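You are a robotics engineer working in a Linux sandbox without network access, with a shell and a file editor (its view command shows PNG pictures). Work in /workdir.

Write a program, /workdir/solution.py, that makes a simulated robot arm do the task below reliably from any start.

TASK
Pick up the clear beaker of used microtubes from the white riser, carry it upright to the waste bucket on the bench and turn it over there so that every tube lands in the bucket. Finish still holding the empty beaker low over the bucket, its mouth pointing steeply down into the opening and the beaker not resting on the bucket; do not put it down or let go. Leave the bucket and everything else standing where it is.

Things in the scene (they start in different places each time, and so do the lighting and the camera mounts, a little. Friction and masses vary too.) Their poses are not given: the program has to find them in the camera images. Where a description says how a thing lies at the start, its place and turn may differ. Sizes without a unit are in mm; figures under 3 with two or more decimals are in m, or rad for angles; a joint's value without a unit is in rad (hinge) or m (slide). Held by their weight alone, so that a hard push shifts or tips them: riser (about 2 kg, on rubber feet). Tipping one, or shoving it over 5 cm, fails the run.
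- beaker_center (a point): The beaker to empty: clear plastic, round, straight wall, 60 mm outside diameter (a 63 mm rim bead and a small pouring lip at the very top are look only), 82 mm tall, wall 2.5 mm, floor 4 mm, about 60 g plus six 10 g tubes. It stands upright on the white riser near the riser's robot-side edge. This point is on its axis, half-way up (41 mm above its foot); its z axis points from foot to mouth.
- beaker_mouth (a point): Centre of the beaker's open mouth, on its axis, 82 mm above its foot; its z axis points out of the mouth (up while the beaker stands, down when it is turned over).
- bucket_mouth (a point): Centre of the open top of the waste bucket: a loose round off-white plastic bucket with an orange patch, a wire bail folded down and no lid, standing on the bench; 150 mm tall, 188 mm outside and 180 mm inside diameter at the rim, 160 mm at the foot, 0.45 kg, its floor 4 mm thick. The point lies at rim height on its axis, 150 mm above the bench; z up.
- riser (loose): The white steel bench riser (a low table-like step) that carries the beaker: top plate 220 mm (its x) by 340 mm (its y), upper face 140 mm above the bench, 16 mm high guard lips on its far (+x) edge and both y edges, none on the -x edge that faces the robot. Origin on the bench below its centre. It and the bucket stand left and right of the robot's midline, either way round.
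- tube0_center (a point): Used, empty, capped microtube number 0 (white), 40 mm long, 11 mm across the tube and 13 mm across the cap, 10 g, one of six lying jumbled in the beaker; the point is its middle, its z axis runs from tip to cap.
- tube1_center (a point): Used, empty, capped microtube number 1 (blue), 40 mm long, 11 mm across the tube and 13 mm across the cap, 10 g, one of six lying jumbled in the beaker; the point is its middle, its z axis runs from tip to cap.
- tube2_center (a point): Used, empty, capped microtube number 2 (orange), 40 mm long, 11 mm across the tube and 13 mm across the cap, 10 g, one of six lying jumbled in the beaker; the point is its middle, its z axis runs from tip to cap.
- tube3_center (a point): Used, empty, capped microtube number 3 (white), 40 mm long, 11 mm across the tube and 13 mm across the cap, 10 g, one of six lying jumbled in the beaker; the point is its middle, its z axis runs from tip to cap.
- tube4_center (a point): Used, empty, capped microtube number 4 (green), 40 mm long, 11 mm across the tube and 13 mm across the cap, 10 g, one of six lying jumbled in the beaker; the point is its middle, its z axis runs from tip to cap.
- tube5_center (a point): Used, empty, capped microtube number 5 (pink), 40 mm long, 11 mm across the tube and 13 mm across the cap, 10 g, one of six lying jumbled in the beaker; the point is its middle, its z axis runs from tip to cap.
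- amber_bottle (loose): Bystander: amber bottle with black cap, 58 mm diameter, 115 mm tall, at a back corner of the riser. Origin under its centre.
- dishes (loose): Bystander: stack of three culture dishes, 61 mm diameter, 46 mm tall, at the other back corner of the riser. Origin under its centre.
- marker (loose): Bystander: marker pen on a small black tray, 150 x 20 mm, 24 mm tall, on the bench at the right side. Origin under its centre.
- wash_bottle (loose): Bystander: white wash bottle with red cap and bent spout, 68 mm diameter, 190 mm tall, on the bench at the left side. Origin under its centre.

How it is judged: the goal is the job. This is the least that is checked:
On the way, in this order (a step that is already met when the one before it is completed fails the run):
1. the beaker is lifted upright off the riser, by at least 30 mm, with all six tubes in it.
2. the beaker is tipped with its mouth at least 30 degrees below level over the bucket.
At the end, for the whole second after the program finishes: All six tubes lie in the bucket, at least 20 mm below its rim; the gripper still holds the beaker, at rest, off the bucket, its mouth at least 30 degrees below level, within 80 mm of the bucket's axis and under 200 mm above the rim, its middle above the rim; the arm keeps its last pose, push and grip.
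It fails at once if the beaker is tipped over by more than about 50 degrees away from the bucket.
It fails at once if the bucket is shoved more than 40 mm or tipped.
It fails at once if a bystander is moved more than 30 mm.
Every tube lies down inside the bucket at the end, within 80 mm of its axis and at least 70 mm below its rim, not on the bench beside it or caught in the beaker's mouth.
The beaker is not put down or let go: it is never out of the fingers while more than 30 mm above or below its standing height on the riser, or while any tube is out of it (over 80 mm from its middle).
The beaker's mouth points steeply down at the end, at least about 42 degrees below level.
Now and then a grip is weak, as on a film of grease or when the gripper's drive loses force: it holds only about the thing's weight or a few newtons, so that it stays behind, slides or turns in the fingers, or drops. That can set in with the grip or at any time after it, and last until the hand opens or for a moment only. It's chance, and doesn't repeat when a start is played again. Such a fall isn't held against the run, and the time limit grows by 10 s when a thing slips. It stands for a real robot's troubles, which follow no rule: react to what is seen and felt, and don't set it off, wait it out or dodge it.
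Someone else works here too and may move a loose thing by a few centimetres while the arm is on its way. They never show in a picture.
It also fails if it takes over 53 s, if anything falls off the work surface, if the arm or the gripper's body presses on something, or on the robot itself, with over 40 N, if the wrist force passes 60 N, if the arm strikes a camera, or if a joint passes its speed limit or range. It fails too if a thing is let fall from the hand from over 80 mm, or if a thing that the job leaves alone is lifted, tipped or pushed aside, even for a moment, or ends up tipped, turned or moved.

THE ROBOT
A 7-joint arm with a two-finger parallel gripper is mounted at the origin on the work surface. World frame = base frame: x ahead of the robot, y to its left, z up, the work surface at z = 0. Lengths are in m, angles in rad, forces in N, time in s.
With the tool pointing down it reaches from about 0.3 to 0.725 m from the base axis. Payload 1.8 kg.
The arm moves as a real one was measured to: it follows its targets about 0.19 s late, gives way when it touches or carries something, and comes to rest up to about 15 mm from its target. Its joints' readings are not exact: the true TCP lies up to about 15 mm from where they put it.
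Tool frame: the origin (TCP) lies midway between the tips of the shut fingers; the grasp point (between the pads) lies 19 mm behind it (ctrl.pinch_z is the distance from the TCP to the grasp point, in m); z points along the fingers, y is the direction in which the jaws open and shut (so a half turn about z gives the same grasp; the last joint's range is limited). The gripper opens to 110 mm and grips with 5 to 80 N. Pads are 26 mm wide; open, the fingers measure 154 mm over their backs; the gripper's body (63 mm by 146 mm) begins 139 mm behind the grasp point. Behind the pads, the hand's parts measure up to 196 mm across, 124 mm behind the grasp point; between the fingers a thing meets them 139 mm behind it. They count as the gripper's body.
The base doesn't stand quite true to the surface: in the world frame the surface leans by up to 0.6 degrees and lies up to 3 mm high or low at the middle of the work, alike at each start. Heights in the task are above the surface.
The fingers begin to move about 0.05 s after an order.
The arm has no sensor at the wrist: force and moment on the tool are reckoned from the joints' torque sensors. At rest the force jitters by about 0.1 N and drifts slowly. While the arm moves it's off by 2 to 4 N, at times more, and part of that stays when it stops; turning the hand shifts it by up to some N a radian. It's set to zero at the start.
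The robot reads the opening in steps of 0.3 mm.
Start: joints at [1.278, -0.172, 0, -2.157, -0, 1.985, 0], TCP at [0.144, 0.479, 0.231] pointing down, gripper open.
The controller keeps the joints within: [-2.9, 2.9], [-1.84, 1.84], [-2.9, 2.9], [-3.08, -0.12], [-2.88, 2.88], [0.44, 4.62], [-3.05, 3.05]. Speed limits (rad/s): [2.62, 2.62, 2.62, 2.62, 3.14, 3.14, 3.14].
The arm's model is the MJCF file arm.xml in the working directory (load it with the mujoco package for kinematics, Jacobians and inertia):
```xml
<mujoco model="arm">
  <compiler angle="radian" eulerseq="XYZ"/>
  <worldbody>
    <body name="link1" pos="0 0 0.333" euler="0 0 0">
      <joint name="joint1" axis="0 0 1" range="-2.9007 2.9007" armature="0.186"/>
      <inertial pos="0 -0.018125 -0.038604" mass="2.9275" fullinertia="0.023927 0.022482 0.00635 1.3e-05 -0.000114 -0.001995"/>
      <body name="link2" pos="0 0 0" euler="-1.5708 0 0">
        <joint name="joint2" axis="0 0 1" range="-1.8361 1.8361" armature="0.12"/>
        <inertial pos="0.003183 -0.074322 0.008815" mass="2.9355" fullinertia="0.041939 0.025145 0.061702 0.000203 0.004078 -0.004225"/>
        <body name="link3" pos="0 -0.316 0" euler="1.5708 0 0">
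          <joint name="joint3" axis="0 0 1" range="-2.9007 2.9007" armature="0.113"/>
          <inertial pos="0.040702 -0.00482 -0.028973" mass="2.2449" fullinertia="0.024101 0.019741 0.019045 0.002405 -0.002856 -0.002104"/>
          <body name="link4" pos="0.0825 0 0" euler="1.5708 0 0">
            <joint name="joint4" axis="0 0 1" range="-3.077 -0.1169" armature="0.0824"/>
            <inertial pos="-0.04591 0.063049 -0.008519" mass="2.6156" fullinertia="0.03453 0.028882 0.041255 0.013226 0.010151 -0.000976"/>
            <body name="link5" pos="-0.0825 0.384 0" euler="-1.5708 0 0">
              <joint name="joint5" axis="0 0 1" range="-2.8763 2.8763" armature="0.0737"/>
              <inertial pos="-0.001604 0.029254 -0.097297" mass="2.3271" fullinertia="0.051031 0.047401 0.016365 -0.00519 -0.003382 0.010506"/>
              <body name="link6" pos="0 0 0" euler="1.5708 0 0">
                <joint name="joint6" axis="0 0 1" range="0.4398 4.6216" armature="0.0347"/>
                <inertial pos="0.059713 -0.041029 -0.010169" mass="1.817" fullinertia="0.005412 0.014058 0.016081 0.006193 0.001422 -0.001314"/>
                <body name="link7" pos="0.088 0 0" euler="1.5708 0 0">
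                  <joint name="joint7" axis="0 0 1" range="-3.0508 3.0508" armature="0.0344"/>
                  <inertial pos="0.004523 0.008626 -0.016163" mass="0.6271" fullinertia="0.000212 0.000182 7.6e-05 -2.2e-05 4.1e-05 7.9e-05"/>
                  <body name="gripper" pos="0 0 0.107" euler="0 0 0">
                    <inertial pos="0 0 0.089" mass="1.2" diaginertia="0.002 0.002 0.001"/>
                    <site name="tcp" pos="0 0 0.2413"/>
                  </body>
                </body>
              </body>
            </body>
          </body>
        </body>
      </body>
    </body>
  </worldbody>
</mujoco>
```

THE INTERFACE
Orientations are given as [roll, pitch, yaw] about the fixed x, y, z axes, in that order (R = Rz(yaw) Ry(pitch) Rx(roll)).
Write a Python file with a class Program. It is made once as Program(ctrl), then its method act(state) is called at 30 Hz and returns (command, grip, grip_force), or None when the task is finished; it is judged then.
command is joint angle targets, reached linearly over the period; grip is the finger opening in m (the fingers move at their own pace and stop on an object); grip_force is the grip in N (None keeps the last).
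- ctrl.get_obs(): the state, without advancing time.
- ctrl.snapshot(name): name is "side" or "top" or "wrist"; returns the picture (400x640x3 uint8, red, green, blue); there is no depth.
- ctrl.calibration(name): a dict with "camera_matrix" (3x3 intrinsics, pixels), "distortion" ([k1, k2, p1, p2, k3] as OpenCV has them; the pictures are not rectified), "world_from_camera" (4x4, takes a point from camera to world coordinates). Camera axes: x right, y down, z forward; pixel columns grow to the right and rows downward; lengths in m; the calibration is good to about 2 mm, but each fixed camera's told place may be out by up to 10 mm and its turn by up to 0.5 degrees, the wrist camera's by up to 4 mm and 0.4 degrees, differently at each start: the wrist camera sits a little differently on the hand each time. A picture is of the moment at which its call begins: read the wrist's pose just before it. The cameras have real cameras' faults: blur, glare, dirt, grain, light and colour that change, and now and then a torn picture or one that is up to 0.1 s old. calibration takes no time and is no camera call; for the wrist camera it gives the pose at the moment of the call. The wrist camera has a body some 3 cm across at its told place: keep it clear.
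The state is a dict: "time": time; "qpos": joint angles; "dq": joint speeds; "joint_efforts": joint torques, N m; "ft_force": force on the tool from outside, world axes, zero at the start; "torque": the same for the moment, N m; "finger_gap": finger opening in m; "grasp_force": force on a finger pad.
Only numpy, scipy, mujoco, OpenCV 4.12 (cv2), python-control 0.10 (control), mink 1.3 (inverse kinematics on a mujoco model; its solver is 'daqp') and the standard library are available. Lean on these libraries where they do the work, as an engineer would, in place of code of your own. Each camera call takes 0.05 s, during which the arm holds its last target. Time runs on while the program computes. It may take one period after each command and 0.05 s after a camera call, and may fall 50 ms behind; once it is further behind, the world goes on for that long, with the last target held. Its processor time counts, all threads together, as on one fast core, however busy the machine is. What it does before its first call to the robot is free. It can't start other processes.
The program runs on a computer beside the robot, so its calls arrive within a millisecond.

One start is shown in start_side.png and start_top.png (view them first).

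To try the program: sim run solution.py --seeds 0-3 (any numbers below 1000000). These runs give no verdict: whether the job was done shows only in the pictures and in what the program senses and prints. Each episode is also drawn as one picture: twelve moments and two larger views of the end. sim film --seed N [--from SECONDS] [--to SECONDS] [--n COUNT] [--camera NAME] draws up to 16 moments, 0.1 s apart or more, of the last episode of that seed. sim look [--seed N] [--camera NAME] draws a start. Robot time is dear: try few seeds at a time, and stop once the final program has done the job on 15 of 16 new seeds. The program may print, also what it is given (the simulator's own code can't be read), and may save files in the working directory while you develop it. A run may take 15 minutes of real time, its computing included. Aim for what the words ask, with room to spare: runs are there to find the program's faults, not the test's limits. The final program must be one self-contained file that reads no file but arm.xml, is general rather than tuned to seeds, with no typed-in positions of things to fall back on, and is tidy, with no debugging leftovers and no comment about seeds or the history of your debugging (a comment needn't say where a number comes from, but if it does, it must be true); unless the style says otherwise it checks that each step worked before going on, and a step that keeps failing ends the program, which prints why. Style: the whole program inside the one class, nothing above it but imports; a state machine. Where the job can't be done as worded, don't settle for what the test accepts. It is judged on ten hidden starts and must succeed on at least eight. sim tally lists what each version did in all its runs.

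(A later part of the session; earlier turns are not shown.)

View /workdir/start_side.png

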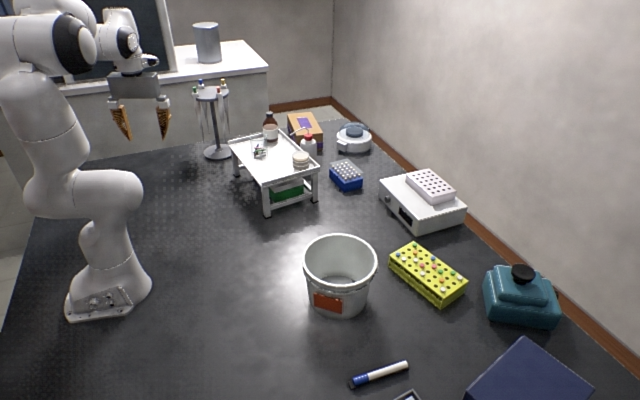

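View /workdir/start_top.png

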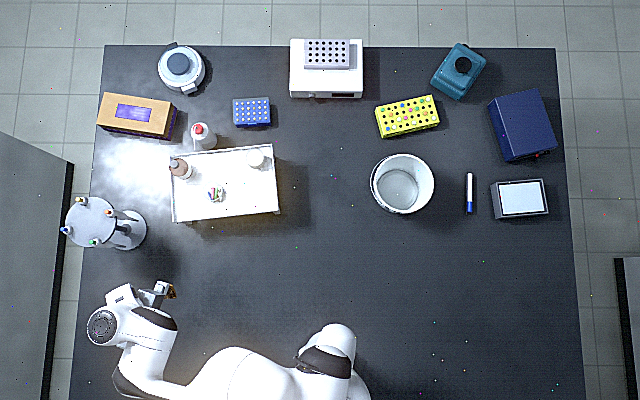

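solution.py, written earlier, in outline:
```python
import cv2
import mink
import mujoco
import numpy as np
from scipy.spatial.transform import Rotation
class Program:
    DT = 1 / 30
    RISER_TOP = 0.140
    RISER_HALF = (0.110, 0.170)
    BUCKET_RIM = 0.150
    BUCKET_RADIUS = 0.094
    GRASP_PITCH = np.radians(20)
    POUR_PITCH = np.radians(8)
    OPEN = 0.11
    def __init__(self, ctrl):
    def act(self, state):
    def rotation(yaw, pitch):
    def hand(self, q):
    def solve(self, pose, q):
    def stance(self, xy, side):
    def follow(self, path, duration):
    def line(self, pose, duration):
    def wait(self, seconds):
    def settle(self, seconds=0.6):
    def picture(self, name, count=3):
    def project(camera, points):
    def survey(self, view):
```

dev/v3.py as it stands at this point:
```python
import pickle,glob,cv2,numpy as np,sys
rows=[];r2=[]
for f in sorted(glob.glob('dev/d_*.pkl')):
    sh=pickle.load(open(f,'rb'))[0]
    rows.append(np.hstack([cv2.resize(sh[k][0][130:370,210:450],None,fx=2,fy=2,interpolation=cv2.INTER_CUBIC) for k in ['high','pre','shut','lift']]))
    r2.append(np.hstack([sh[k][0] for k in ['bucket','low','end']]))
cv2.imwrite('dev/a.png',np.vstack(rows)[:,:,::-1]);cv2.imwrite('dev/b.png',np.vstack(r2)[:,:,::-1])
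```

```bash
cd /workdir; cat > solution.py <<'E'
import cv2
import mink
import mujoco
import numpy as np
from scipy.interpolate import make_interp_spline
from scipy.spatial.transform import Rotation


class Program:
    """Empties a beaker of microtubes into the waste bucket.

    The beaker is taken from the side with the hand almost level, and turned
    over by rolling the hand. The overhead camera finds things roughly; the
    wrist camera then fits their rims, and watches the beaker in the fingers.

    Every state is a generator that yields once per control period and returns
    the name of the next state:

        survey > approach > align > enter > grasp > lift > carry > aim > pour > verify
        after a slip: set_down > release > align

    A hand pose is [x, y, z, yaw, pitch, roll, elbow]: the grasp point, the
    fingers' heading, their dip below level, the turn about them, and joint 3.
    """

    class Failure(Exception):
        """The job cannot go on; the message says why."""

    DT = 1 / 30
    TIME_LIMIT = 53.0
    UP = np.array([0.0, 0.0, 1.0])

    RISER_TOP = 0.140
    RISER_HALF = (0.110, 0.170)
    BUCKET_RIM = 0.150
    BUCKET_RADIUS = 0.094
    BEAKER_HEIGHT = 0.082
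    BEAD_RADIUS = 0.0305

    GRASP_PITCH = np.radians(20)
    GRASP_BELOW_MOUTH = 0.041
    GRASP_DEPTH = 0.003
    CARRY_HEIGHT = 0.315
    POUR_PITCH = np.radians(7)
    POUR_ABOVE_RIM = 0.088
    OPEN = 0.110
    GRIP_FORCE = 40.0

    JOINT_SPEED = 1.5
    FRICTION_BAND = np.array([0.013, 0.013, 0.008, 0.013, 0.022, 0.025, 0.025])
    DIRECTIONS = 8

    def __init__(self, ctrl):
        self.ctrl = ctrl
        self.pinch = ctrl.pinch_z
        self.model = mujoco.MjModel.from_xml_path("arm.xml")
        self.config = mink.Configuration(self.model)
        self.limits = [mink.ConfigurationLimit(self.model, min_distance_from_limits=0.06)]
        self.tool_task = mink.FrameTask("tcp", "site", position_cost=1.0, orientation_cost=0.3)
        self.elbow_task = mink.PostureTask(self.model, cost=[0, 0, 0.02, 0, 0, 0, 0])
        self.states = {
            "survey": self.survey, "approach": self.approach, "align": self.align,
            "enter": self.enter, "grasp": self.grasp, "lift": self.lift,
            "carry": self.carry, "aim": self.aim, "pour": self.pour, "verify": self.verify,
            "set_down": self.set_down, "release": self.release,
        }
        self.state = "survey"
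        self.running = self.survey()
        self.setbacks = {}
        self.q = None
        self.bias = np.zeros(7)
        self.grip, self.force = self.OPEN, self.GRIP_FORCE

    def act(self, state):
        self.obs = state
        if self.q is None:
            self.q = np.array(state["qpos"])
        while self.state != "done":
            try:
                next(self.running)
            except StopIteration as finished:
                self.state = finished.value
                if self.state != "done":
                    self.running = self.states[self.state]()
            except self.Failure as failure:
                print(f"Stopped in state '{self.state}': {failure}")
                self.state = "done"
            else:
                low, high = self.model.jnt_range.T
                return np.clip(self.q + self.bias, low + 0.03, high - 0.03), self.grip, self.force
        return None

    def retry(self, next_state, reason, limit=3):
        """Counts a setback against the present state and gives up after too many."""
        self.setbacks[self.state] = self.setbacks.get(self.state, 0) + 1
        if self.setbacks[self.state] > limit:
            raise self.Failure(f"{reason}, {limit + 1} times over")
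        print(f"{self.obs['time']:.1f} s, {self.state}: {reason}; going to {next_state}")
        return next_state

    # ------------------------------------------------------------------ states

    def survey(self):
        """Finds riser, beaker and bucket from above."""
        yield
        plan = self.plan_view()
        riser_score, riser, riser_yaw = self.find_riser(plan)
        along, across = self.riser_axes(plan, riser, riser_yaw)
        beside = (np.abs(along) > self.RISER_HALF[0] + 0.06) | (np.abs(across) > self.RISER_HALF[1] + 0.06)
        bucket_score, self.bucket_from_above = self.find_bucket(plan, beside)
        if min(riser_score, bucket_score) < 0.25:
            yield from self.wait(0.5)
            return self.retry("survey", "the riser or the bucket is not seen from above")
        self.side = np.sign(riser[1] - self.bucket_from_above[1])
        self.mouth = np.append(self.find_tubes(plan, along, across), self.RISER_TOP + self.BEAKER_HEIGHT)
        return "approach"

    def approach(self):
        """Swings the hand in a high arc to a place above and behind the beaker."""
        self.pose = self.beaker_pose(back=0.09, up=0.085)
        posture = np.array([1.4, 0.2, -0.5, -2.4, 1.3, 4.1, 0.0])
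        posture[::2] *= self.side
        path = np.linspace(self.q, self.solve(self.pose, posture), 30)
        path[:, 1] -= 0.45 * np.sin(np.linspace(0, np.pi, 30))
        yield from self.follow(path, 2.5)
        yield from self.wait(0.4)
        return "align"

    def align(self):
        """Finds the beaker with the wrist camera and comes down in front of it."""
        if not self.locate_beaker(spread=0.075):
            yield from self.line(self.beaker_pose(back=0.07, up=0.11), 0.8)
            yield from self.wait(0.5)
            return self.retry("align", "no upright beaker with tubes is seen on the riser")
        yield from self.line(self.beaker_pose(back=0.075, up=0.02), 1.0)
        yield from self.settle()
        if not self.locate_beaker(spread=0.05):
            yield from self.line(self.beaker_pose(back=0.09, up=0.085), 0.8)
            yield from self.wait(0.4)
            return self.retry("align", "the beaker is not seen from close by")
        if self.offset_from(self.beaker_pose(back=0.075, up=0.02)) > 0.012:
            yield from self.line(self.beaker_pose(back=0.075, up=0.02), 0.7)
        return "enter"

    def enter(self):
        """Slides the open fingers round the beaker and checks that it stands between the pads."""
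        yield from self.line(self.beaker_pose(), 1.2)
        for _ in range(3):
            yield from self.settle()
            if not self.locate_beaker(spread=0.035):
                break
            if self.offset_from(self.beaker_pose()) < 0.006:
                return "grasp"
            yield from self.line(self.beaker_pose(), 0.5)
        return self.retry("release", "the beaker is not between the pads")

    def grasp(self):
        """Closes gently, then notes where the beaker sits in the hand."""
        self.force = self.GRIP_FORCE
        for self.grip in np.linspace(self.OPEN, 0.05, 24):
            yield
        self.grip = 0.0
        yield from self.wait(0.3)
        if not self.fingers_loaded():
            return self.retry("release", "the fingers have no firm hold on the beaker")
        point, R = self.hand()
        expected = R.T @ (self.mouth - point)
        expected[1] = 0.0
        self.seat = self.held = (expected, R.T @ self.UP)
        self.track_beaker()
        self.seat = self.held
        return "lift"

    def lift(self):
        """Lifts a little, then fully, checking each time that the beaker came along."""
        for height, duration in ((self.pose[2] + 0.022, 0.6), (self.CARRY_HEIGHT, 1.0)):
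            yield from self.line(self.with_height(self.pose, height), duration)
            yield from self.wait(0.3)
            trouble = self.grip_trouble()
            if trouble:
                return self.retry("set_down", trouble)
        return "carry"

    def carry(self):
        """Takes the upright beaker across and down to a place in front of the bucket."""
        above = self.stance(np.append(self.bucket_from_above, self.CARRY_HEIGHT), -self.side, back=0.12)
        yield from self.cross(above)
        yield from self.line(self.with_height(above, 0.255), 0.7)
        yield from self.wait(0.4)
        trouble = self.grip_trouble()
        if trouble:
            return self.retry("set_down", trouble)
        return "aim"

    def aim(self):
        """Finds the bucket's rim and brings the beaker over it."""
        self.bucket_shift()
        self.locate_bucket()
        for _ in range(3):
            self.turn = -np.sign(self.solve(self.bucket_pose(), self.q)[6]) or 1.0
            yield from self.line(self.bucket_pose(upstream=0.02 * self.turn), 1.3)
            yield from self.settle()
            shift = self.bucket_shift()
            if np.linalg.norm(shift) < 0.012:
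                break
            self.bucket[:2] += shift
        else:
            raise self.Failure("the bucket does not stay in one place")
        trouble = self.grip_trouble()
        if trouble:
            return self.retry("set_down", trouble)
        return "pour"

    def pour(self):
        """Rolls the beaker over as far as the last joint allows, up to half a turn."""
        self.roll = self.turn * min(np.pi, 2.9 - self.turn * self.q[6])
        start, end = self.pose, self.bucket_pose(roll=self.roll)
        tipped = self.bucket_pose(roll=0.65 * self.roll, upstream=0.02 * self.turn)
        yield from self.curve([start, tipped, end], [0, 0.65, 1], 4.5)
        yield from self.settle()
        return "verify"

    def verify(self):
        """Checks that the beaker is held, empty and mouth down over the bucket."""
        if not self.beaker_between_fingers():
            raise self.Failure("the beaker fell out of the fingers while pouring")
        view = self.picture("wrist")
        self.track_beaker(view)
        point, R = self.hand()
        mouth, axis = point + R @ self.held[0], R @ self.held[1]
        dip = np.degrees(np.arcsin(-axis[2]))
        if dip < 50:
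            pose = self.pose.copy()
            pose[4] = np.clip(pose[4] + np.radians(10) * np.sign(axis[:2] @ R[:2, 2]), -0.09, 0.5)
            pose[2] = self.bucket[2] + self.POUR_ABOVE_RIM + 0.25 * max(0.0, self.POUR_PITCH - pose[4])
            yield from self.line(pose, 0.8)
            yield from self.settle()
            return self.retry("verify", f"the mouth points only {dip:.0f} degrees down")
        if self.tubes_in_beaker(view, mouth, axis):
            yield from self.shake()
            return self.retry("verify", "tubes are still seen in the beaker")
        print(f"Done: beaker empty, mouth {dip:.0f} degrees below level, "
              f"{1000 * (mouth[2] - self.bucket[2]):.0f} mm above the rim and "
              f"{1000 * np.linalg.norm((mouth - self.bucket)[:2]):.0f} mm off the bucket's axis.")
        return "done"

    def set_down(self):
        """Stands a badly held beaker back on its place on the riser."""
        self.force = 80.0
        above = self.with_height(self.beaker_pose(), self.CARRY_HEIGHT)
        if np.linalg.norm((above - self.pose)[:2]) > 0.05:
            if not self.beaker_between_fingers():
                raise self.Failure("the beaker fell out of the fingers on the way to the bucket")
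            yield from self.line(self.with_height(self.pose, self.CARRY_HEIGHT), 0.6)
            yield from self.cross(above)
            yield from self.wait(0.3)
            self.track_beaker()
        if self.beaker_between_fingers():
            mouth, axis = self.held
            pose = self.beaker_pose()
            pose[4] = np.clip(np.arctan2(-axis[2], axis[0]), np.radians(10), np.radians(40))
            foot = self.rotation(pose) @ (mouth - self.BEAKER_HEIGHT * axis)
            pose[:3] = self.mouth - self.BEAKER_HEIGHT * self.UP - foot
            yield from self.line(pose, 0.5 + 8 * self.offset_from(pose))
            yield from self.settle()
        return "release"

    def release(self):
        """Opens the hand and draws it back for a new look."""
        for self.grip in np.linspace(self.obs["finger_gap"], self.OPEN, 12):
            yield
        yield from self.wait(0.15)
        look = self.beaker_pose(back=0.09, up=0.085)
        yield from self.line(self.with_height(look, max(self.pose[2], look[2] - 0.03)), 0.9)
        yield from self.wait(0.35)
        return "align"

    # -------------------------------------------------------------- grip checks

    def beaker_between_fingers(self):
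        return 0.045 < self.obs["finger_gap"] < 0.070

    def fingers_loaded(self):
        return self.beaker_between_fingers() and self.obs["grasp_force"] > 0.3 * self.GRIP_FORCE

    def grip_trouble(self):
        """Says what is wrong with the hold on the beaker, or returns None."""
        if not self.beaker_between_fingers():
            return "the beaker is no longer between the fingers"
        self.track_beaker()
        (mouth, axis), (seat_mouth, seat_axis) = self.held, self.seat
        slide = np.linalg.norm(mouth - seat_mouth - self.GRASP_BELOW_MOUTH * (axis - seat_axis))
        turn = np.degrees(np.arccos(min(1.0, axis @ seat_axis)))
        if slide > 0.010 or turn > 12:
            return f"the beaker slid {1000 * slide:.0f} mm and turned {turn:.0f} degrees in the fingers"
        if not self.fingers_loaded():
            return f"the grip has dropped to {self.obs['grasp_force']:.0f} N"
        return None

    # --------------------------------------------------------------- hand poses

    def stance(self, point, side, back=0.0):
        """A pose at a point, headed so that the wrist stays clear of the base, on the given side."""
        reach, hand_length, wrist_radius = np.hypot(*point[:2]), 0.34, 0.35
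        cosine = (reach ** 2 + hand_length ** 2 - wrist_radius ** 2) / (2 * reach * hand_length)
        yaw = np.arctan2(point[1], point[0]) - side * max(np.arccos(np.clip(cosine, -1, 1)), np.radians(18))
        place = point - back * np.array([np.cos(yaw), np.sin(yaw), 0.0])
        return np.array([*place, yaw, self.GRASP_PITCH, 0.0, -0.5 * side])

    def beaker_pose(self, back=0.0, up=0.0):
        return self.stance(self.mouth + (up - self.GRASP_BELOW_MOUTH) * self.UP, self.side, back - self.GRASP_DEPTH)

    def bucket_pose(self, roll=0.0, upstream=0.0):
        """The pouring pose, set off from the bucket's axis against the way the tubes will run."""
        pose = self.stance(self.bucket + self.POUR_ABOVE_RIM * self.UP, -self.side, back=-0.02)
        pose[:2] += upstream * np.array([-np.sin(pose[3]), np.cos(pose[3])])
        pose[4:6] = self.POUR_PITCH, roll
        return pose

    @staticmethod
    def with_height(pose, height):
        return np.array([*pose[:2], height, *pose[3:]])

    def offset_from(self, pose):
        return np.linalg.norm(pose[:3] - self.hand()[0])

    # --------------------------------------------------------------- kinematics

    @staticmethod
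    def rotation(pose):
        yaw, pitch, roll = pose[3:6]
        return Rotation.from_euler("ZYZ", [yaw, np.pi / 2 + pitch, np.pi + roll]).as_matrix()

    def hand(self, q=None):
        """Grasp point and tool orientation, by default at the measured joint angles."""
        self.config.update(self.obs["qpos"] if q is None else q)
        tcp = self.config.get_transform_frame_to_world("tcp", "site").as_matrix()
        return tcp[:3, 3] - self.pinch * tcp[:3, 2], tcp[:3, :3]

    def solve(self, pose, q):
        """Joint angles for a pose, near the given ones."""
        R = self.rotation(pose)
        self.tool_task.set_target(mink.SE3.from_rotation_and_translation(
            mink.SO3.from_matrix(R), pose[:3] + self.pinch * R[:, 2]))
        self.elbow_task.set_target(np.full(7, pose[6]))
        self.config.update(q)
        for _ in range(40):
            step = mink.solve_ik(self.config, [self.tool_task, self.elbow_task], 1.0, "daqp",
                                 damping=1e-5, limits=self.limits)
            size = np.abs(step).max()
            self.config.integrate_inplace(step, 0.3 / max(size, 0.3))
            if size < 2e-3:
                break
        error = self.tool_task.compute_error(self.config)
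        if np.linalg.norm(error[:3]) > 0.015 or np.linalg.norm(error[3:]) > 0.15:
            raise self.Failure(f"the arm cannot reach {np.round(pose[:3], 3)}")
        return self.config.q.copy()

    # ------------------------------------------------------------------- motion

    def follow(self, path, duration):
        """Runs smoothly along a joint path, leading each joint by its friction band."""
        spline = make_interp_spline(np.linspace(0, 1, len(path)), path)
        steepest = np.abs(np.diff(path, axis=0)).max() * (len(path) - 1)
        ticks = int(np.ceil(max(duration, np.pi / 2 * steepest / self.JOINT_SPEED) / self.DT))
        for q in spline(0.5 - 0.5 * np.cos(np.pi * np.arange(1, ticks + 1) / ticks)):
            band = np.maximum(self.FRICTION_BAND, np.abs(self.bias) - np.abs(q - self.q))
            self.bias = np.clip(self.bias + 2 * (q - self.q), -band, band)
            self.q = q
            yield

    def curve(self, poses, fractions, duration, samples=30):
        spline = make_interp_spline(fractions, poses, k=len(poses) - 1)
        path = [self.q]
        for pose in spline(np.linspace(0, 1, samples + 1)[1:]):
            path.append(self.solve(pose, path[-1]))
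        self.pose = poses[-1]
        yield from self.follow(np.array(path), duration)

    def line(self, pose, duration):
        yield from self.curve([self.pose, pose], [0, 1], duration, samples=10)

    def cross(self, pose):
        """Crosses the midline, far enough out for the hand to swing past the base."""
        middle = (self.pose + pose) / 2
        middle[:2] *= max(1.0, 0.62 / np.hypot(*middle[:2]))
        yield from self.curve([self.pose, middle, pose], [0, 0.5, 1], 3.2)

    def shake(self):
        centre = self.pose
        for _ in range(3):
            yield from self.line(self.with_height(centre, centre[2] + 0.025), 0.2)
            yield from self.line(centre, 0.2)
        yield from self.settle()

    def wait(self, seconds):
        for _ in range(round(seconds / self.DT)):
            yield

    def settle(self):
        """Lets the arm catch up, then trims the targets until it rests where it should."""
        yield from self.wait(0.35)
        for _ in range(20):
            if np.linalg.norm(self.hand(self.q)[0] - self.hand()[0]) < 0.003:
                break
            self.bias = np.clip(self.bias + 0.08 * (self.q - self.obs["qpos"]), -0.06, 0.06)
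            yield
        yield from self.wait(0.15)

    # ------------------------------------------------------------------ cameras

    def picture(self, name):
        """The median of three frames, which drops a torn one, and the camera's calibration."""
        a, b = self.ctrl.snapshot(name), self.ctrl.snapshot(name)
        camera = self.ctrl.calibration(name)
        self.obs = self.ctrl.get_obs()
        c = self.ctrl.snapshot(name)
        return np.clip(c, np.minimum(a, b), np.maximum(a, b)).astype(np.float32), camera

    @staticmethod
    def project(camera, points):
        """Pixels of world points (the top and wrist cameras have no distortion)."""
        T, K = camera["world_from_camera"], camera["camera_matrix"]
        scaled = (points - T[:3, 3]).astype(np.float32) @ (T[:3, :3] @ K.T).astype(np.float32)
        return scaled[..., :2] / np.maximum(scaled[..., 2:], 1e-3)

    @staticmethod
    def blur(image, sigma):
        return cv2.GaussianBlur(image, (0, 0), sigma)

    # ---------------------------------------------------------- overhead vision

    def plan_view(self):
        """The work area seen from above, as a metric map at the height of the bucket's rim."""
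        image, camera = self.picture("top")
        cell = 0.004
        x, y = np.meshgrid(np.arange(0.2, 0.95, cell), np.arange(-0.7, 0.7, cell), indexing="ij")
        pixels = self.project(camera, np.dstack([x, y, np.full_like(x, self.BUCKET_RIM)]))
        colour = cv2.remap(image, pixels, None, cv2.INTER_LINEAR, borderMode=cv2.BORDER_REPLICATE)
        grey = self.blur(colour.min(axis=2), 1.2)
        slope = np.array(np.gradient(grey))
        slope /= np.hypot(*slope) + 0.06 * (270 - cv2.blur(grey, (15, 15)))
        return {"x": x, "y": y, "colour": colour, "slope": slope,
                "stencil": np.mgrid[-55:56, -55:56] * cell,
                "in_reach": (x > 0.35) & (x < 0.8) & (np.abs(y) < 0.46)}

    def match_outline(self, plan, shape, allowed):
        """Score and place of the best match of a bright shape's outline."""
        kernel = np.array(np.gradient(self.blur(shape.astype(np.float32), 0.8)))
        score = sum(cv2.filter2D(s, -1, k) for s, k in zip(plan["slope"], kernel)) / np.hypot(*kernel).sum()
        best = np.argmax(np.where(allowed & plan["in_reach"], score, -1))
        return score.flat[best], np.array([plan["x"].flat[best], plan["y"].flat[best]])

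    def find_riser(self, plan):
        u, v = plan["stencil"]
        fits = []
        for yaw in np.radians(np.arange(-33, 34, 3)):
            c, s = np.cos(yaw), np.sin(yaw)
            plate = (np.abs(c * u + s * v) < self.RISER_HALF[0]) & (np.abs(c * v - s * u) < self.RISER_HALF[1])
            fits.append((*self.match_outline(plan, plate, True), yaw))
        return max(fits, key=lambda fit: fit[0])

    def find_bucket(self, plan, allowed):
        return self.match_outline(plan, np.hypot(*plan["stencil"]) < self.BUCKET_RADIUS, allowed)

    @staticmethod
    def riser_axes(plan, centre, yaw):
        dx, dy = plan["x"] - centre[0], plan["y"] - centre[1]
        return dx * np.cos(yaw) + dy * np.sin(yaw), dy * np.cos(yaw) - dx * np.sin(yaw)

    def find_tubes(self, plan, along, across):
        """The patch on the near half of the riser that differs most from its white."""
        near = (along > 0.015 - self.RISER_HALF[0]) & (along < 0.015) & (np.abs(across) < self.RISER_HALF[1] - 0.035)
        colour = self.blur(plan["colour"], 0.8)
        stain = np.linalg.norm(colour - np.median(colour[near], axis=0), axis=2) * near
        best = np.argmax(self.blur(np.maximum(stain - 2 * np.median(stain[near]), 0), 3.5))
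        return np.array([plan["x"].flat[best], plan["y"].flat[best]])

    def bucket_shift(self):
        """Looks for the bucket from above again; returns how far it has moved."""
        plan = self.plan_view()
        before = self.bucket_from_above
        score, now = self.find_bucket(plan, np.hypot(plan["x"] - before[0], plan["y"] - before[1]) < 0.08)
        if score > 0.22:
            self.bucket_from_above = now
        return self.bucket_from_above - before

    # ------------------------------------------------------------- wrist vision

    def flanks(self, channel, distance):
        """For each direction, the picture shifted by a distance both ways along it."""
        size = channel.shape[::-1]
        for angle in np.arange(self.DIRECTIONS) * np.pi / self.DIRECTIONS:
            step = distance * np.array([np.cos(angle), np.sin(angle)])
            yield [cv2.warpAffine(channel, np.column_stack([np.eye(2), sign * step]), size,
                                  borderMode=cv2.BORDER_REPLICATE) for sign in (1, -1)]

    def bead_evidence(self, image):
        """Per direction, 0 to 1: a thin line that is bluer, darker or brighter than both its sides."""
        log = np.log(image + 20)
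        teal = self.blur(log @ np.float32([-1, 0.5, 0.5]), 0.9)
        grey = self.blur(log[..., 0], 0.8)
        maps = []
        for teal_sides, grey_sides in zip(self.flanks(teal, 3.0), self.flanks(grey, 3.0)):
            tint = np.maximum(teal - np.maximum(*teal_sides), 0)
            line = np.maximum(np.maximum(np.minimum(*grey_sides) - grey, grey - np.maximum(*grey_sides)), 0)
            maps.append(0.6 * tint / (tint + 0.008) + 0.4 * line / (line + 0.03))
        return np.array(maps)

    def edge_evidence(self, image):
        """Per direction, 0 to 1: a step in brightness."""
        grey = self.blur(np.log(image.mean(axis=2) + 20), 0.8)
        steps = np.array([np.abs(a - b) for a, b in self.flanks(grey, 1.0)])
        aligned = np.maximum(steps - np.roll(steps, self.DIRECTIONS // 2, axis=0), 0)
        return aligned / (aligned + 0.15)

    def tube_colours(self, image):
        """Masks of the green, blue and pink that only the tubes show near the beaker."""
        smooth = self.blur(image, 1.0)
        window = smooth[170:350, 270:390].reshape(-1, 3)
        brightness = window.min(axis=1)
        white = np.median(window[brightness >= np.percentile(brightness, 60)], axis=0)
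        r, g, b = cv2.split(np.log((smooth + 20) / (white + 20)))
        tints = (g - np.maximum(r, b), np.minimum(b - r - 0.04, b - g), np.minimum(b - g + 0.03, r - g - 0.06))
        return [np.clip((tint - 0.02) / 0.05, 0, 1) for tint in tints]

    def ring_scores(self, evidence, camera, centres, axis, radius):
        """Mean evidence along the picture of a circle, for each candidate centre."""
        angles = np.linspace(0, 2 * np.pi, 40, endpoint=False)
        first = np.cross(axis, camera["world_from_camera"][:3, 2])
        first /= np.linalg.norm(first)
        ring = radius * (np.outer(np.cos(angles), first) + np.outer(np.sin(angles), np.cross(axis, first)))
        outline = self.project(camera, centres.mean(axis=0) + ring)
        tangent = np.roll(outline, -1, axis=0) - np.roll(outline, 1, axis=0)
        layer = np.round(np.arctan2(-tangent[:, 0], tangent[:, 1]) / np.pi * self.DIRECTIONS) % self.DIRECTIONS
        height, width = evidence.shape[1:]
        pixels = self.project(camera, centres[:, None] + ring)
        rows = np.clip(pixels[..., 1], 0, height - 1) + (layer * height).astype(np.float32)
        return cv2.remap(evidence.reshape(-1, width), pixels[..., 0], rows, cv2.INTER_LINEAR).mean(axis=1)

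    @staticmethod
    def lattice(spreads, step):
        counts = [round(spread / step) for spread in spreads]
        return step * np.stack(np.meshgrid(*[np.arange(-n, n + 1) for n in counts]), axis=-1).reshape(-1, 3)

    def search(self, score, guess, spreads, step):
        """The best point near a guess: a coarse lattice, then fine ones round its best points."""
        points = guess + self.lattice(spreads, step)
        scores = np.concatenate([score(part) for part in np.array_split(points, 1 + len(points) // 8000)])
        seeds = points[np.argsort(scores)[-12:]]
        points = (seeds[:, None] + self.lattice([step] * 3, step / 3)).reshape(-1, 3)
        return points[np.argmax(score(points))]

    def locate_beaker(self, spread):
        """Updates the standing beaker's place: a rim bead with coloured tubes below it."""
        image, camera = self.picture("wrist")
        evidence = self.bead_evidence(image)
        colours = sum(np.sqrt(self.blur(mask, 9)) for mask in self.tube_colours(image)) / 3

        def rim(centres):
            return self.ring_scores(evidence, camera, centres, self.UP, self.BEAD_RADIUS)

        def tubes(centres):
            pixels = self.project(camera, centres - 0.064 * self.UP)
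            return cv2.remap(colours, pixels[:, None], None, cv2.INTER_LINEAR)[:, 0]

        def score(centres):
            return rim(centres) + 1.2 * tubes(centres) - 200 * (centres[:, 2] - self.mouth[2]) ** 2

        best = self.search(score, self.mouth, (spread, spread, 0.015), 0.003)
        self.dbg = (rim(best[None])[0], tubes(best[None])[0])
        if tubes(best[None])[0] < 0.08 or score(best[None])[0] < 0.3:
            return False
        self.mouth = best
        return True

    def track_beaker(self, view=None):
        """Updates the held beaker's mouth and axis in the hand's frame.

        Between the pads it can only slide in their plane and turn about the jaws' axis.
        """
        image, camera = view or self.picture("wrist")
        evidence = self.bead_evidence(image)
        point, R = self.hand()
        mouth, axis = self.held
        middle = mouth - self.GRASP_BELOW_MOUTH * axis
        for spreads, step, turns in (((0.005, 0.004, 0.007), 0.001, np.arange(-4, 5, 4)),
                                     ((0.045, 0.0, 0.025), 0.0015, np.arange(-48, 49, 4))):
            fits = []
            for turn in turns:
                turned = Rotation.from_euler("y", turn, degrees=True).apply(axis)
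                mouths = middle + self.GRASP_BELOW_MOUTH * turned + self.lattice(spreads, step)
                scores = self.ring_scores(evidence, camera, point + mouths @ R.T, R @ turned, self.BEAD_RADIUS)
                fits.append((scores.max() - 0.002 * abs(turn), mouths[np.argmax(scores)], turned))
            score, *fit = max(fits, key=lambda fit: fit[0])
            self.dbg = (score, step)
            if score > 0.3:
                self.held = tuple(fit)
                return

    def locate_bucket(self):
        """Refines the overhead fix by fitting the rim in the wrist picture, if it shows clearly."""
        image, camera = self.picture("wrist")
        evidence = self.edge_evidence(image)
        guess = np.append(self.bucket_from_above, self.mouth[2] - self.RISER_TOP - self.BEAKER_HEIGHT + self.BUCKET_RIM)

        def score(centres):
            rim = self.ring_scores(evidence, camera, centres, self.UP, self.BUCKET_RADIUS)
            return rim - ((centres - guess) ** 2) @ [60, 60, 200]

        best = self.search(score, guess, (0.03, 0.03, 0.015), 0.003)
        self.dbg = (score(best[None])[0], *(best - guess))
        self.bucket = best if score(best[None])[0] > 0.25 else guess

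    def tubes_in_beaker(self, view, mouth, axis):
        image, camera = view
        inside = np.zeros(image.shape[:2], np.uint8)
        ends = self.project(camera, mouth - np.outer([0.01, 0.065], axis)).round().astype(int)
        cv2.line(inside, tuple(ends[0]), tuple(ends[1]), 1, 40)
        green, _, pink = self.tube_colours(image)
        self.dbg = [m[inside > 0].sum() for m in self.tube_colours(image)]
        return max(green[inside > 0].sum(), pink[inside > 0].sum()) > 60
E
cat > dev/t3.py <<'E'
import sys;sys.path.insert(0,'.')
import pickle,glob,cv2,numpy as np,time
from solution import Program
np.set_printoptions(precision=3,suppress=True,linewidth=200)
class C: pinch_z=.0189
rows=[]
def ring(P,im,cam,c,ax,r):
    a=np.linspace(0,6.28,24);u=np.cross(ax,[.3,.5,.1]);u/=np.linalg.norm(u);v=np.cross(ax,u)
    for p in P.project(cam,c+r*(np.outer(np.cos(a),u)+np.outer(np.sin(a),v))): cv2.circle(im,(int((p[0]-230+.5)*1.5),int((p[1]-150+.5)*1.5)),1,(255,0,0),-1)
for f in sorted(glob.glob('dev/d_*.pkl')):
    sh,tr,sv=pickle.load(open(f,'rb'));P=Program(C);P.mouth=np.r_[sv['beaker'],.222];print(f,P.mouth);row=[]
    for k in sh:
        im,cam,p,R=sh[k];P.picture=lambda n:(im.astype('f4'),cam);P.hand=lambda:(p,R);t=time.process_time()
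        o=cv2.resize(im[150:360,230:430],None,fx=1.5,fy=1.5)
        if k in('high','pre','at'):
            ok=P.locate_beaker({'high':.075,'pre':.05,'at':.035}[k]);print(k,ok,P.mouth*1000,np.array(P.dbg),time.process_time()-t);ring(P,o,cam,P.mouth,P.UP,.0305)
        else:
            if k=='shut':
                e=R.T@(P.mouth-p);print(e);e[1]=0;P.held=(e,R.T@P.UP)
            P.track_beaker();print(k,P.held[0]*1000,np.degrees(np.arctan2(-P.held[1][2],P.held[1][0])).round(),P.dbg,time.process_time()-t);ring(P,o,cam,p+R@P.held[0],R@P.held[1],.0305)
            P.tubes_in_beaker((im.astype('f4'),cam),p+R@P.held[0],R@P.held[1]);print('    col',np.array(P.dbg))
            if k=='bucket':
                P.bucket_from_above=sv['bucket'];P.locate_bucket();print('    bucket',np.array(P.dbg));ring(P,o,cam,P.bucket,P.UP,.094)
        if k!='low':row.append(o)
    rows.append(np.hstack(row))
cv2.imwrite('dev/a.png',np.vstack(rows)[:,:,::-1])
E
OMP_NUM_THREADS=1 python dev/t3.py
```

View /workdir/dev/a.png

```text
dev/d_217033.pkl [0.512 0.296 0.222]
high True [532. 295. 227.] [0.467 0.384] 0.11947680699999996
pre True [531. 299. 222.] [0.525 0.37 ] 0.09466598500000001
at True [526. 297. 223.] [0.498 0.456] 0.08696853000000004
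[ 0.039 -0.001 -0.004]
shut [39.581  2.    -4.391] 20.0 (np.float64(0.4858502447605133), 0.001) 0.05982130699999999
    col [285.718 240.175 123.502]
lift [38.581  2.     2.609] 20.0 (np.float64(0.5678917169570923), 0.001) 0.05324807100000006
    col [524.085 234.373 105.013]
bucket [37.581  3.     4.609] 20.0 (np.float64(0.3190256953239441), 0.001) 0.05321490800000006
    col [263.502 415.777 170.04 ]
    bucket [ 0.195  0.002 -0.004 -0.002]
low [38.581  3.     3.609] 20.0 (np.float64(0.6404735445976257), 0.001) 0.0578859169999999
    col [270.689 326.614 191.591]
end [38.581  3.     0.609] 20.0 (np.float64(0.6292110681533813), 0.001) 0.05473520600000015
    col [   0.064 1169.814    0.   ]
dev/d_232725.pkl [0.62  0.34  0.222]
high True [610. 356. 219.] [0.176 0.369] 0.11357434499999997
pre True [607. 360. 225.] [0.352 0.35 ] 0.089992034
at True [609. 354. 226.] [0.433 0.467] 0.08159262500000009
[ 0.034 -0.014 -0.026]
shut [ 31.497   2.    -21.168] 24.0 (np.float64(0.4434525532722473), 0.001) 0.060589844999999976
    col [228.733 267.633 213.117]
lift [ 32.565   1.    -21.513] 20.0 (np.float64(0.5219534797668457), 0.001) 0.05671149800000008
    col [234.041 519.958 177.482]
bucket [ 32.565   1.    -20.513] 20.0 (np.float64(0.3848511874675751), 0.001) 0.05614079100000002
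    col [254.103 358.495 262.665]
    bucket [ 0.201 -0.003 -0.008 -0.005]
low [ 32.565   1.    -21.513] 20.0 (np.float64(0.4623801112174988), 0.001) 0.06071725100000003
    col [257.181 532.126 284.511]
end [ 33.565   2.    -23.513] 20.0 (np.float64(0.6732179522514343), 0.001) 0.054733845000000114
    col [0.    9.873 0.   ]
dev/d_234050.pkl [ 0.608 -0.192  0.222]
high True [ 605. -194.  214.] [0.569 0.345] 0.10794512799999989
pre True [ 601. -191.  223.] [0.489 0.195] 0.08320330099999973
at True [ 603. -193.  224.] [0.434 0.35 ] 0.07334263200000013
[ 0.033  0.    -0.022]
shut [ 33.03    1.    -21.285] 20.0 (np.float64(0.4386807382106781), 0.001) 0.05072822900000018
    col [118.57   66.768 185.936]
lift [ 32.03    2.    -19.285] 20.0 (np.float64(0.5988580584526062), 0.001) 0.051488721000000126
    col [417.084 124.109 337.869]
bucket [ 32.03    2.    -20.285] 20.0 (np.float64(0.5906050801277161), 0.001) 0.055300727999999744
    col [371.847 112.876 313.388]
    bucket [ 0.22   0.004 -0.004  0.002]
low [ 32.03    2.    -19.285] 20.0 (np.float64(0.6625929474830627), 0.001) 0.05731487099999999
    col [239.556 138.434 362.659]
end [ 34.03    2.    -24.285] 20.0 (np.float64(0.7060815095901489), 0.001) 0.05640924800000002
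    col [ 0.    31.392  0.   ]
dev/d_249366.pkl [0.648 0.232 0.222]
high True [650. 238. 226.] [0.578 0.375] 0.113063103
pre True [647. 243. 223.] [0.624 0.369] 0.08915521599999998
at True [644. 239. 224.] [0.576 0.411] 0.08445564300000008
[ 0.034 -0.007 -0.021]
shut [ 32.501  -2.    -16.635] 24.0 (np.float64(0.6004518432617187), 0.001) 0.06288505900000008
    col [399.849 136.625 136.997]
lift [ 33.572  -2.    -17.981] 20.0 (np.float64(0.5916466875076294), 0.001) 0.054765900000000034
    col [421.462 345.67  137.892]
bucket [ 32.572  -2.    -14.981] 20.0 (np.float64(0.5113769173622131), 0.001) 0.052715610999999996
    col [ 724.824 1005.731  136.984]
    bucket [ 0.219  0.002 -0.004  0.002]
low [ 33.572  -2.    -16.981] 20.0 (np.float64(0.5439993143081665), 0.001) 0.057400404000000016
    col [376.963 814.244 116.972]
end [ 34.572  -2.    -19.981] 20.0 (np.float64(0.6893890500068665), 0.001) 0.059931176000000086
    col [0. 0. 0.]
```

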